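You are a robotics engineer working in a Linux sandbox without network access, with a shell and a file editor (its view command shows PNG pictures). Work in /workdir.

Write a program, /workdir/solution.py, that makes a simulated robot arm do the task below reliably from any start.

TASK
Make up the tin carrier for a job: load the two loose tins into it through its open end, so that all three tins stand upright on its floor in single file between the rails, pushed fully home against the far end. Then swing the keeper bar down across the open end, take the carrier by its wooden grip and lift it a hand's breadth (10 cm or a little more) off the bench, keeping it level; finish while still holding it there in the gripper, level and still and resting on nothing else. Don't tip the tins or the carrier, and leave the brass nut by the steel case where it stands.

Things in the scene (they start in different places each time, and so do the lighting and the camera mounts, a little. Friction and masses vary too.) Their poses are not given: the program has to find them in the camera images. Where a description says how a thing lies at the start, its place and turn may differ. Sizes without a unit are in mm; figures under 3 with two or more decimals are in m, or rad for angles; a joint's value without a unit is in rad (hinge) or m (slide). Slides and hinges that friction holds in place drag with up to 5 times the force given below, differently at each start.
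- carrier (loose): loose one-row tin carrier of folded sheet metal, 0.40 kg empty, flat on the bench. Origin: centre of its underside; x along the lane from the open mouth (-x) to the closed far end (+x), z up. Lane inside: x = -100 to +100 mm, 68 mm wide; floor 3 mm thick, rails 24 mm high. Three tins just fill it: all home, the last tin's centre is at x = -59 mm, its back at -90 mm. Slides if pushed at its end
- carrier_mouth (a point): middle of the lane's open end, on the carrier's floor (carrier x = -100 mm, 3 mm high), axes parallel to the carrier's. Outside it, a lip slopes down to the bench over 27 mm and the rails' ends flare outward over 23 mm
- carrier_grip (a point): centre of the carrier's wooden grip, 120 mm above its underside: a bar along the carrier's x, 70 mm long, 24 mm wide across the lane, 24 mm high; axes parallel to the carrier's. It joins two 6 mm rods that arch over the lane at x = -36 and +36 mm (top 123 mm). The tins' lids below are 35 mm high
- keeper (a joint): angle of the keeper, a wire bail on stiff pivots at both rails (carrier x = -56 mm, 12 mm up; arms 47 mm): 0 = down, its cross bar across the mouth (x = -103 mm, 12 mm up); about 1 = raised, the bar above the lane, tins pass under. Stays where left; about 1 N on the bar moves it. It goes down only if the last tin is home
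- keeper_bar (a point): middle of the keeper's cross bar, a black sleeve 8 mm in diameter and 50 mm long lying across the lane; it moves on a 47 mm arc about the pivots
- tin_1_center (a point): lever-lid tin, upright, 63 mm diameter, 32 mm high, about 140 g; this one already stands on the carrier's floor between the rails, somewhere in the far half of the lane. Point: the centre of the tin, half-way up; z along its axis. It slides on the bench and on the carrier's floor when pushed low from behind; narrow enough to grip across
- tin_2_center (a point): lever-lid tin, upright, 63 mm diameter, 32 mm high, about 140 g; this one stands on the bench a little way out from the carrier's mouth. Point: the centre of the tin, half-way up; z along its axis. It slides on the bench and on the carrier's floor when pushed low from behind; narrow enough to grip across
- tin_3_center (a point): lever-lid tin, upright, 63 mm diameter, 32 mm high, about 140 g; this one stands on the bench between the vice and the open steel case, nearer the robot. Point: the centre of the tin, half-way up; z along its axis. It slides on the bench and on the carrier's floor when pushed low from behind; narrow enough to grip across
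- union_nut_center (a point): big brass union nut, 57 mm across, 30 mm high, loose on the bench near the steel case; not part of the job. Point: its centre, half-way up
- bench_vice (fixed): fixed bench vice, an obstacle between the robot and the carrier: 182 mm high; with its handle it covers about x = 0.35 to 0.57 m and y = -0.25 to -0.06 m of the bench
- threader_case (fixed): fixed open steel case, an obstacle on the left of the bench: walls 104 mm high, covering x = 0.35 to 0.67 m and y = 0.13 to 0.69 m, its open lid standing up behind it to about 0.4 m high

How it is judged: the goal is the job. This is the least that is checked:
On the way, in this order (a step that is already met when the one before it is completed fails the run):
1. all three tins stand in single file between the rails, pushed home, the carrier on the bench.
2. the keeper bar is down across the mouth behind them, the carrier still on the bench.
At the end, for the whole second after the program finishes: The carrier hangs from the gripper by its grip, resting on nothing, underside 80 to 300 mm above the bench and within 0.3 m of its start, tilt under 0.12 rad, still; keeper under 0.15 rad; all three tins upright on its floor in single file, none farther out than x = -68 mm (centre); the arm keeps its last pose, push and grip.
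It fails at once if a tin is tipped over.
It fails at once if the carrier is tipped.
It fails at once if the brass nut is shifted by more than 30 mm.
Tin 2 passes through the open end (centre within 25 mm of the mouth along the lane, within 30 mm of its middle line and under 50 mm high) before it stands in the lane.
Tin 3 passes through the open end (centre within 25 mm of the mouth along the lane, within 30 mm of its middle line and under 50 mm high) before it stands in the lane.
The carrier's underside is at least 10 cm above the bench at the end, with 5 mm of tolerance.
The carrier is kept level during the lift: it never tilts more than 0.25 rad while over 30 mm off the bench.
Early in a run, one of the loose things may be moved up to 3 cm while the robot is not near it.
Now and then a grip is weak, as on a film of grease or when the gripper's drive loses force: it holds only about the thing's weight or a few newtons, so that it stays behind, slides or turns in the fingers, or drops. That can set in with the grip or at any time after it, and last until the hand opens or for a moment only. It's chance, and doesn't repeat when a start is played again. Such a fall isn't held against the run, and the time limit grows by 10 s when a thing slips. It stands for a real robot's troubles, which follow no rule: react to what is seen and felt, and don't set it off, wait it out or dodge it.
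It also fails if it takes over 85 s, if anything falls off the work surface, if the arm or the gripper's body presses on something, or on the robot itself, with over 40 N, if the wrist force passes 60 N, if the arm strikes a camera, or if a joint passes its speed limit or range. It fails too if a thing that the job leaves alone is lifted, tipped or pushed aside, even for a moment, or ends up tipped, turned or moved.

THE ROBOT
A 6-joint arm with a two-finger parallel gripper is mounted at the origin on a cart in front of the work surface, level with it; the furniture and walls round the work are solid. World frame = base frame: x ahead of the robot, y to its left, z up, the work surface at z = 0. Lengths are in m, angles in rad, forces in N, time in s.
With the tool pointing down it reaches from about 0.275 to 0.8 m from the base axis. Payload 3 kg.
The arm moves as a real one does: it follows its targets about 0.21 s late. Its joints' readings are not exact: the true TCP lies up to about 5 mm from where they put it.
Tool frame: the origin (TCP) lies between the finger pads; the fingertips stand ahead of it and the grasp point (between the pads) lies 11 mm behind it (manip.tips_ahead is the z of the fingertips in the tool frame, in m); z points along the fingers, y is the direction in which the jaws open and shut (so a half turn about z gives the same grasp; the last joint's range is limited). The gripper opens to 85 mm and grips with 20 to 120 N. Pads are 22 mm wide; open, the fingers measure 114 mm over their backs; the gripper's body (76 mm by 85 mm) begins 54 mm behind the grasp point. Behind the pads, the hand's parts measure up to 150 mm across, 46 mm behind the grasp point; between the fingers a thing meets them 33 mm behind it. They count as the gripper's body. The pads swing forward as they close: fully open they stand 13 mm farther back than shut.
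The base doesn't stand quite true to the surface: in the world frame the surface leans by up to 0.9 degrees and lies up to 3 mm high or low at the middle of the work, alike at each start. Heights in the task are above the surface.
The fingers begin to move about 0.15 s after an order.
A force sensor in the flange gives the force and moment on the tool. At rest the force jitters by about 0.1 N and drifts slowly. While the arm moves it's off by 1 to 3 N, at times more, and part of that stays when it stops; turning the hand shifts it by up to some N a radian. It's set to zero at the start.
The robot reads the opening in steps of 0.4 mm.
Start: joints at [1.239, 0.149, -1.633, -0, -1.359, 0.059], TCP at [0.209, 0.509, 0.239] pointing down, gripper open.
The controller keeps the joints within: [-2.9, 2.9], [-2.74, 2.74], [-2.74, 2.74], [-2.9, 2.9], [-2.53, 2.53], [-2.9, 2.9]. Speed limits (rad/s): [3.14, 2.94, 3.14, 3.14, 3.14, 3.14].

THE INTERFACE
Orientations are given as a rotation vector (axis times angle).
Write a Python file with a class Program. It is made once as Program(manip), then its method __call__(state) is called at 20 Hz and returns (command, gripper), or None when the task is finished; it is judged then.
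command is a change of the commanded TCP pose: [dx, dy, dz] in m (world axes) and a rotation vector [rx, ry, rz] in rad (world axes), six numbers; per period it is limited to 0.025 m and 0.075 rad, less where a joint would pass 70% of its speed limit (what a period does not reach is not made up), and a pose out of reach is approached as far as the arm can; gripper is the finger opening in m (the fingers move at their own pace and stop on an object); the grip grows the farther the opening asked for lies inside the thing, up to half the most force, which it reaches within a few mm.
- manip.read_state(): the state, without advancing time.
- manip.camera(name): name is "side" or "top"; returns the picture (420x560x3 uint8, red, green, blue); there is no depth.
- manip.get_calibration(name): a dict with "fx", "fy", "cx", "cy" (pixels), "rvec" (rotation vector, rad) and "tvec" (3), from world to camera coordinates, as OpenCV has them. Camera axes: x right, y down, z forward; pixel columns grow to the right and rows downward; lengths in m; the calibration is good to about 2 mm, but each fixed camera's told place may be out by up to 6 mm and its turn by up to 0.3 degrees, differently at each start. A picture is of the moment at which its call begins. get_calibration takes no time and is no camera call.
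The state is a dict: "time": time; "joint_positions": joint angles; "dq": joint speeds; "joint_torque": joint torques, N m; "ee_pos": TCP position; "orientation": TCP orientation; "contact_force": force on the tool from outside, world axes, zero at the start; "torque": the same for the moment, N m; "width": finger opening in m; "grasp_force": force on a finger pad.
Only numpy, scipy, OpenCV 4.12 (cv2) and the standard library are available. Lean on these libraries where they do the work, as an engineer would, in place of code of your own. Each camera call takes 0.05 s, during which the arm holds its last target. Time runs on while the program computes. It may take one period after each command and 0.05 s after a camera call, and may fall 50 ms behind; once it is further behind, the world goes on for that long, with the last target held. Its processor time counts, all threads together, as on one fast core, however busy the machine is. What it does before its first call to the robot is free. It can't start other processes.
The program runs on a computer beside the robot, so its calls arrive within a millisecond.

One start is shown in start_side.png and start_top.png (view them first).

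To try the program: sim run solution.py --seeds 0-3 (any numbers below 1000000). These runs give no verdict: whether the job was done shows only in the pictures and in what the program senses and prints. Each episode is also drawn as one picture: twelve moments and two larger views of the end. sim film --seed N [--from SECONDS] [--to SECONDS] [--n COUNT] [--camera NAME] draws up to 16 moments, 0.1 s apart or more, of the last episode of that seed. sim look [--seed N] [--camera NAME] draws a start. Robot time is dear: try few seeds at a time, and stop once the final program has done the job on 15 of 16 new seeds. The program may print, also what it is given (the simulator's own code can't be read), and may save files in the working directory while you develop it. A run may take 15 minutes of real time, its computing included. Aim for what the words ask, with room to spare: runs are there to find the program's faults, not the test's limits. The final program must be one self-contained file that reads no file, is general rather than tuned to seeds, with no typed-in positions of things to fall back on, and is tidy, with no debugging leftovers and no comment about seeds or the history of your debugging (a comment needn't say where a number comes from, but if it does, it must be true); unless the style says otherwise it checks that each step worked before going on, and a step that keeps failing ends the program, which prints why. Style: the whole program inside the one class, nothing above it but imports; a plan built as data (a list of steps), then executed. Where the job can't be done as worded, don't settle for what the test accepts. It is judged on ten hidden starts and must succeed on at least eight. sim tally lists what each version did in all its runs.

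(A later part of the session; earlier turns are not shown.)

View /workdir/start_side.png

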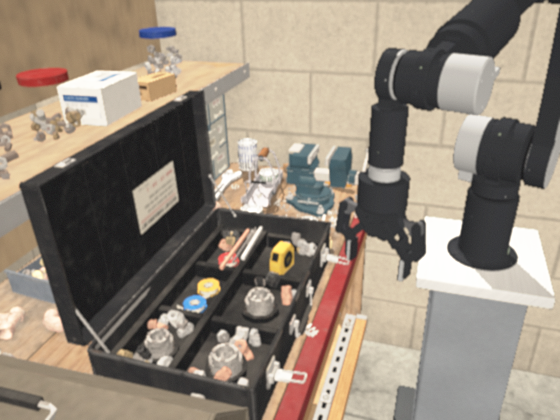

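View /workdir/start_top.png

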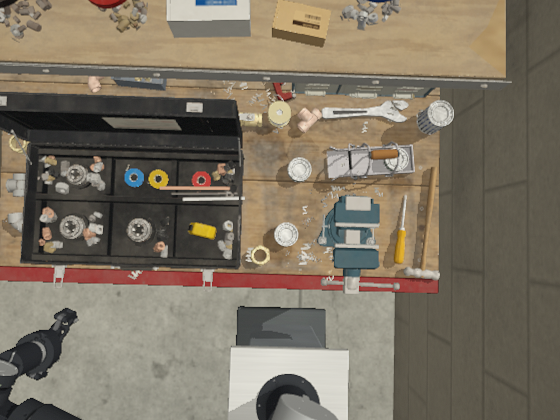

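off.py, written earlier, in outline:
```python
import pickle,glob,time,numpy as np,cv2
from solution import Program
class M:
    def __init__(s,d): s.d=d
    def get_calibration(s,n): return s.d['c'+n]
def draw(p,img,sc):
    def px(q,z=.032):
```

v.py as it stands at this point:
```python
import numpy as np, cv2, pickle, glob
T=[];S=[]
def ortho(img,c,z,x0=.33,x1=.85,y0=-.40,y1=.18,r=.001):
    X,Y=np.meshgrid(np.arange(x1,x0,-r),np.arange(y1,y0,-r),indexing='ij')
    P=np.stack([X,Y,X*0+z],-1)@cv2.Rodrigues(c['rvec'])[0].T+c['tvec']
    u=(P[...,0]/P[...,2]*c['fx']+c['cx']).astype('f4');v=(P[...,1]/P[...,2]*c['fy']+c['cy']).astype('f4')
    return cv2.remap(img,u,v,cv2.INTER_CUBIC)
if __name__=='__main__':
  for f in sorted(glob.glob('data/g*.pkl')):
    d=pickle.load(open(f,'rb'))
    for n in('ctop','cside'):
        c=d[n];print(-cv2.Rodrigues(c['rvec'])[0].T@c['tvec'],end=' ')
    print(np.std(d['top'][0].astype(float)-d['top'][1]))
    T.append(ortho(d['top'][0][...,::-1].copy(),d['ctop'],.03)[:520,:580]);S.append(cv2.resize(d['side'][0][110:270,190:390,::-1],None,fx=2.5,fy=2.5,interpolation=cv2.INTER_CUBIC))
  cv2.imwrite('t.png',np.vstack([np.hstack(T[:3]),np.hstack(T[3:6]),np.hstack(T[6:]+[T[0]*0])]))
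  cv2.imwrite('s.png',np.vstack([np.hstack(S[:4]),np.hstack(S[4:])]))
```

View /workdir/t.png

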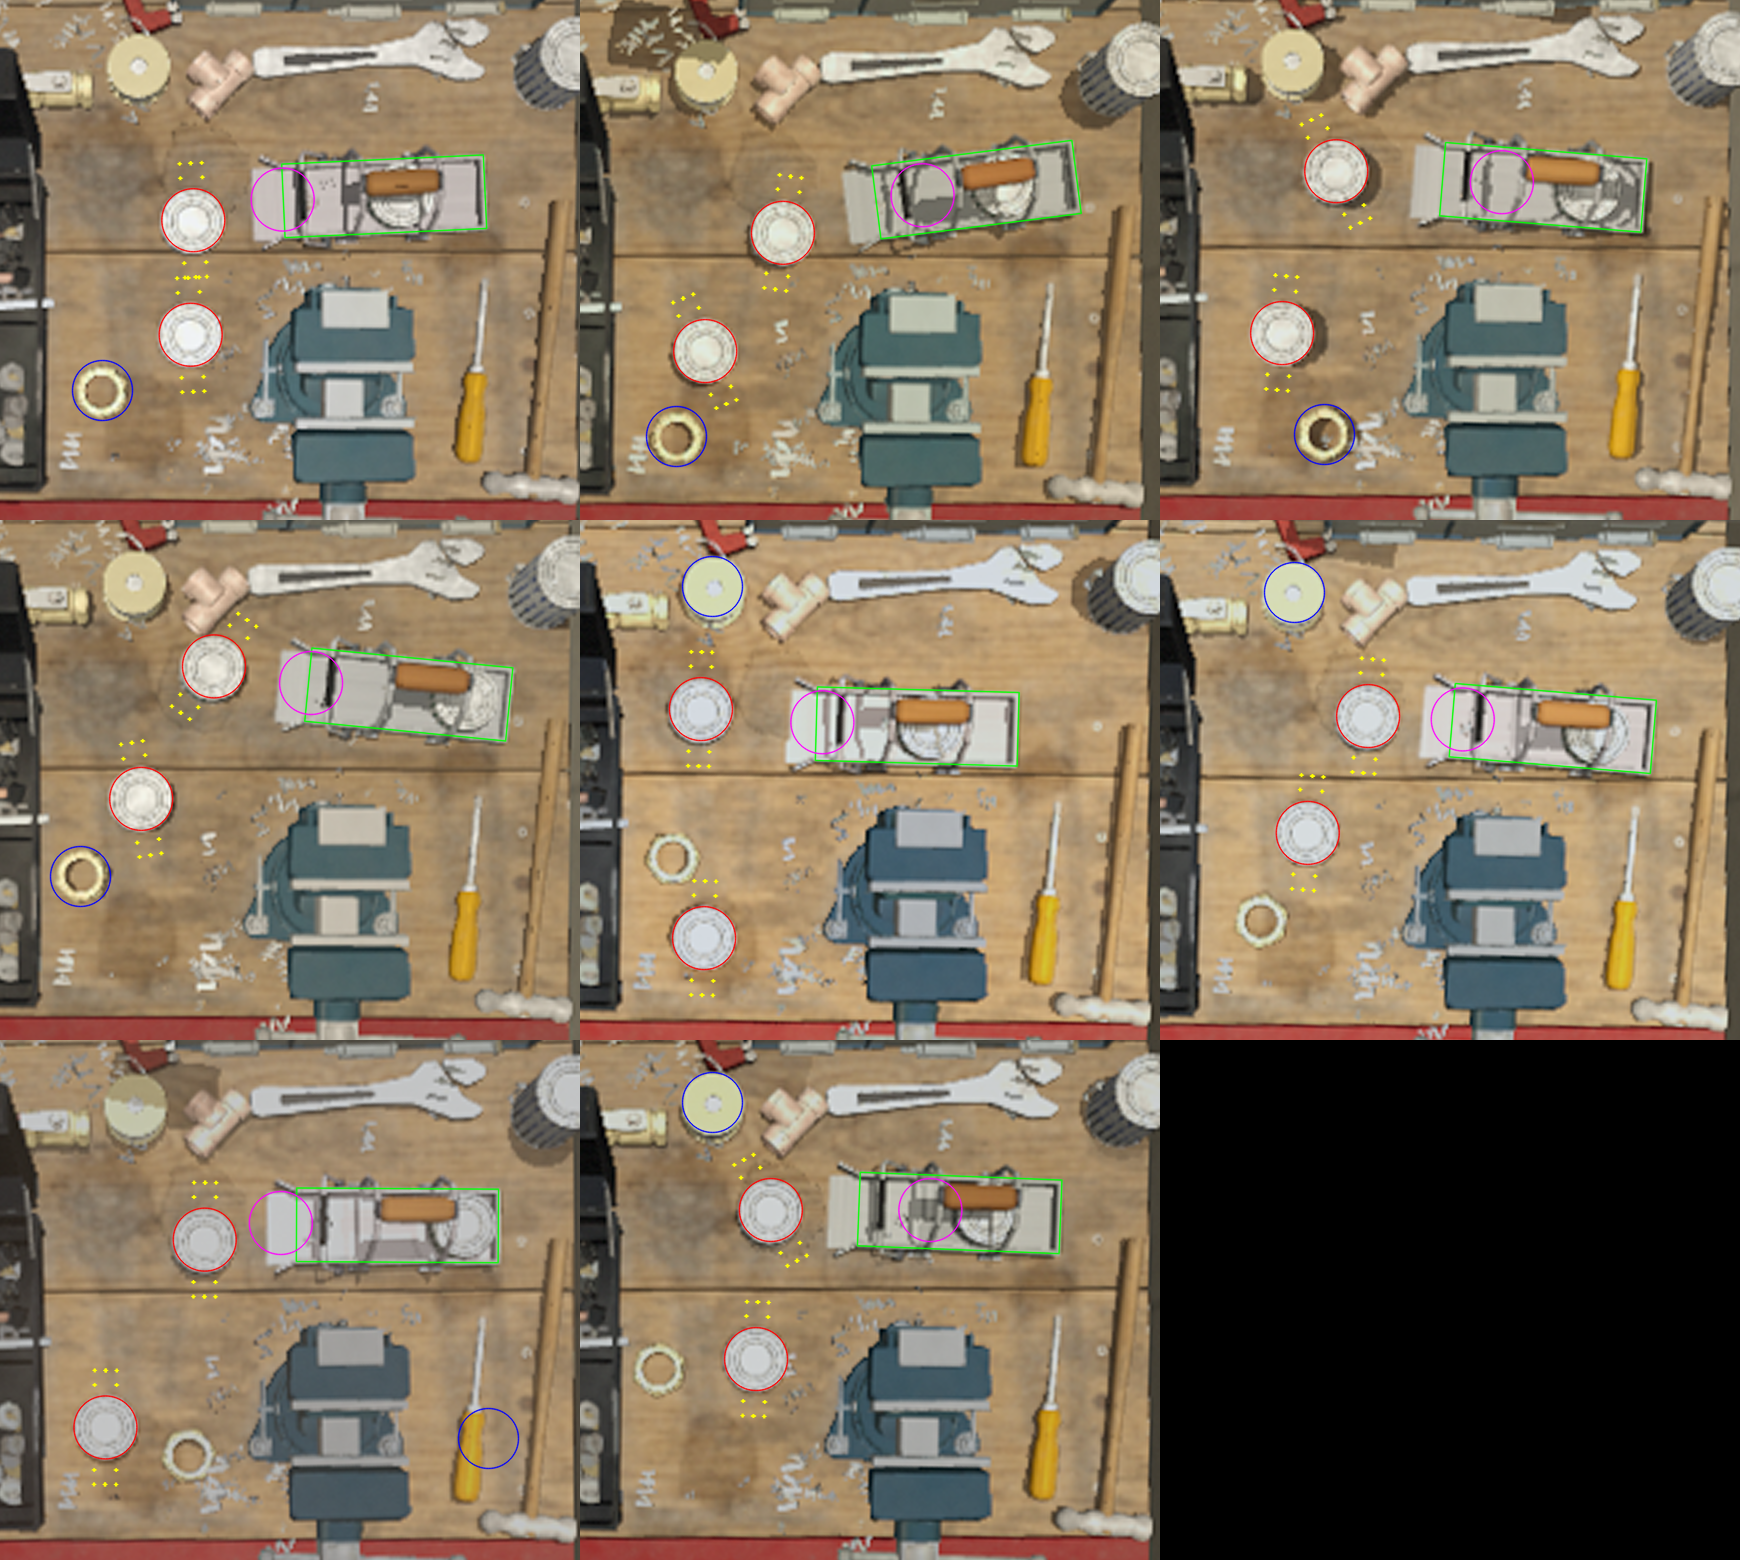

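```bash
cd /workdir; cat > o2.py <<'E'
from off import *
T=[]
for f in sorted(glob.glob('data/g*.pkl')):
    d=pickle.load(open(f,'rb'));p=Program(M(d));sc=p.read_scene(d['top'][0]);im=d['top'][0].astype('f4')
    grid = 0.001 * np.stack(np.mgrid[-250:106, -50:51], axis=-1);pl=p.turn_2d(grid,sc.carrier[2])+sc.carrier[:2]
    a=p.sample(im,pl,.035)[...,::-1];b=p.fine_detail(im,pl,.035)
    b[:67,:67]=p.lid_pattern if len(T)%2 else b[:67,:67]
    T.append(np.hstack([a.transpose(1,0,2),np.repeat(b.T[...,None]*120+128,3,2)]))
cv2.imwrite('t.png',cv2.resize(np.vstack(T).clip(0,255).astype('u1'),None,fx=2.2,fy=2.2))
E
python3 o2.py
```

View /workdir/t.png

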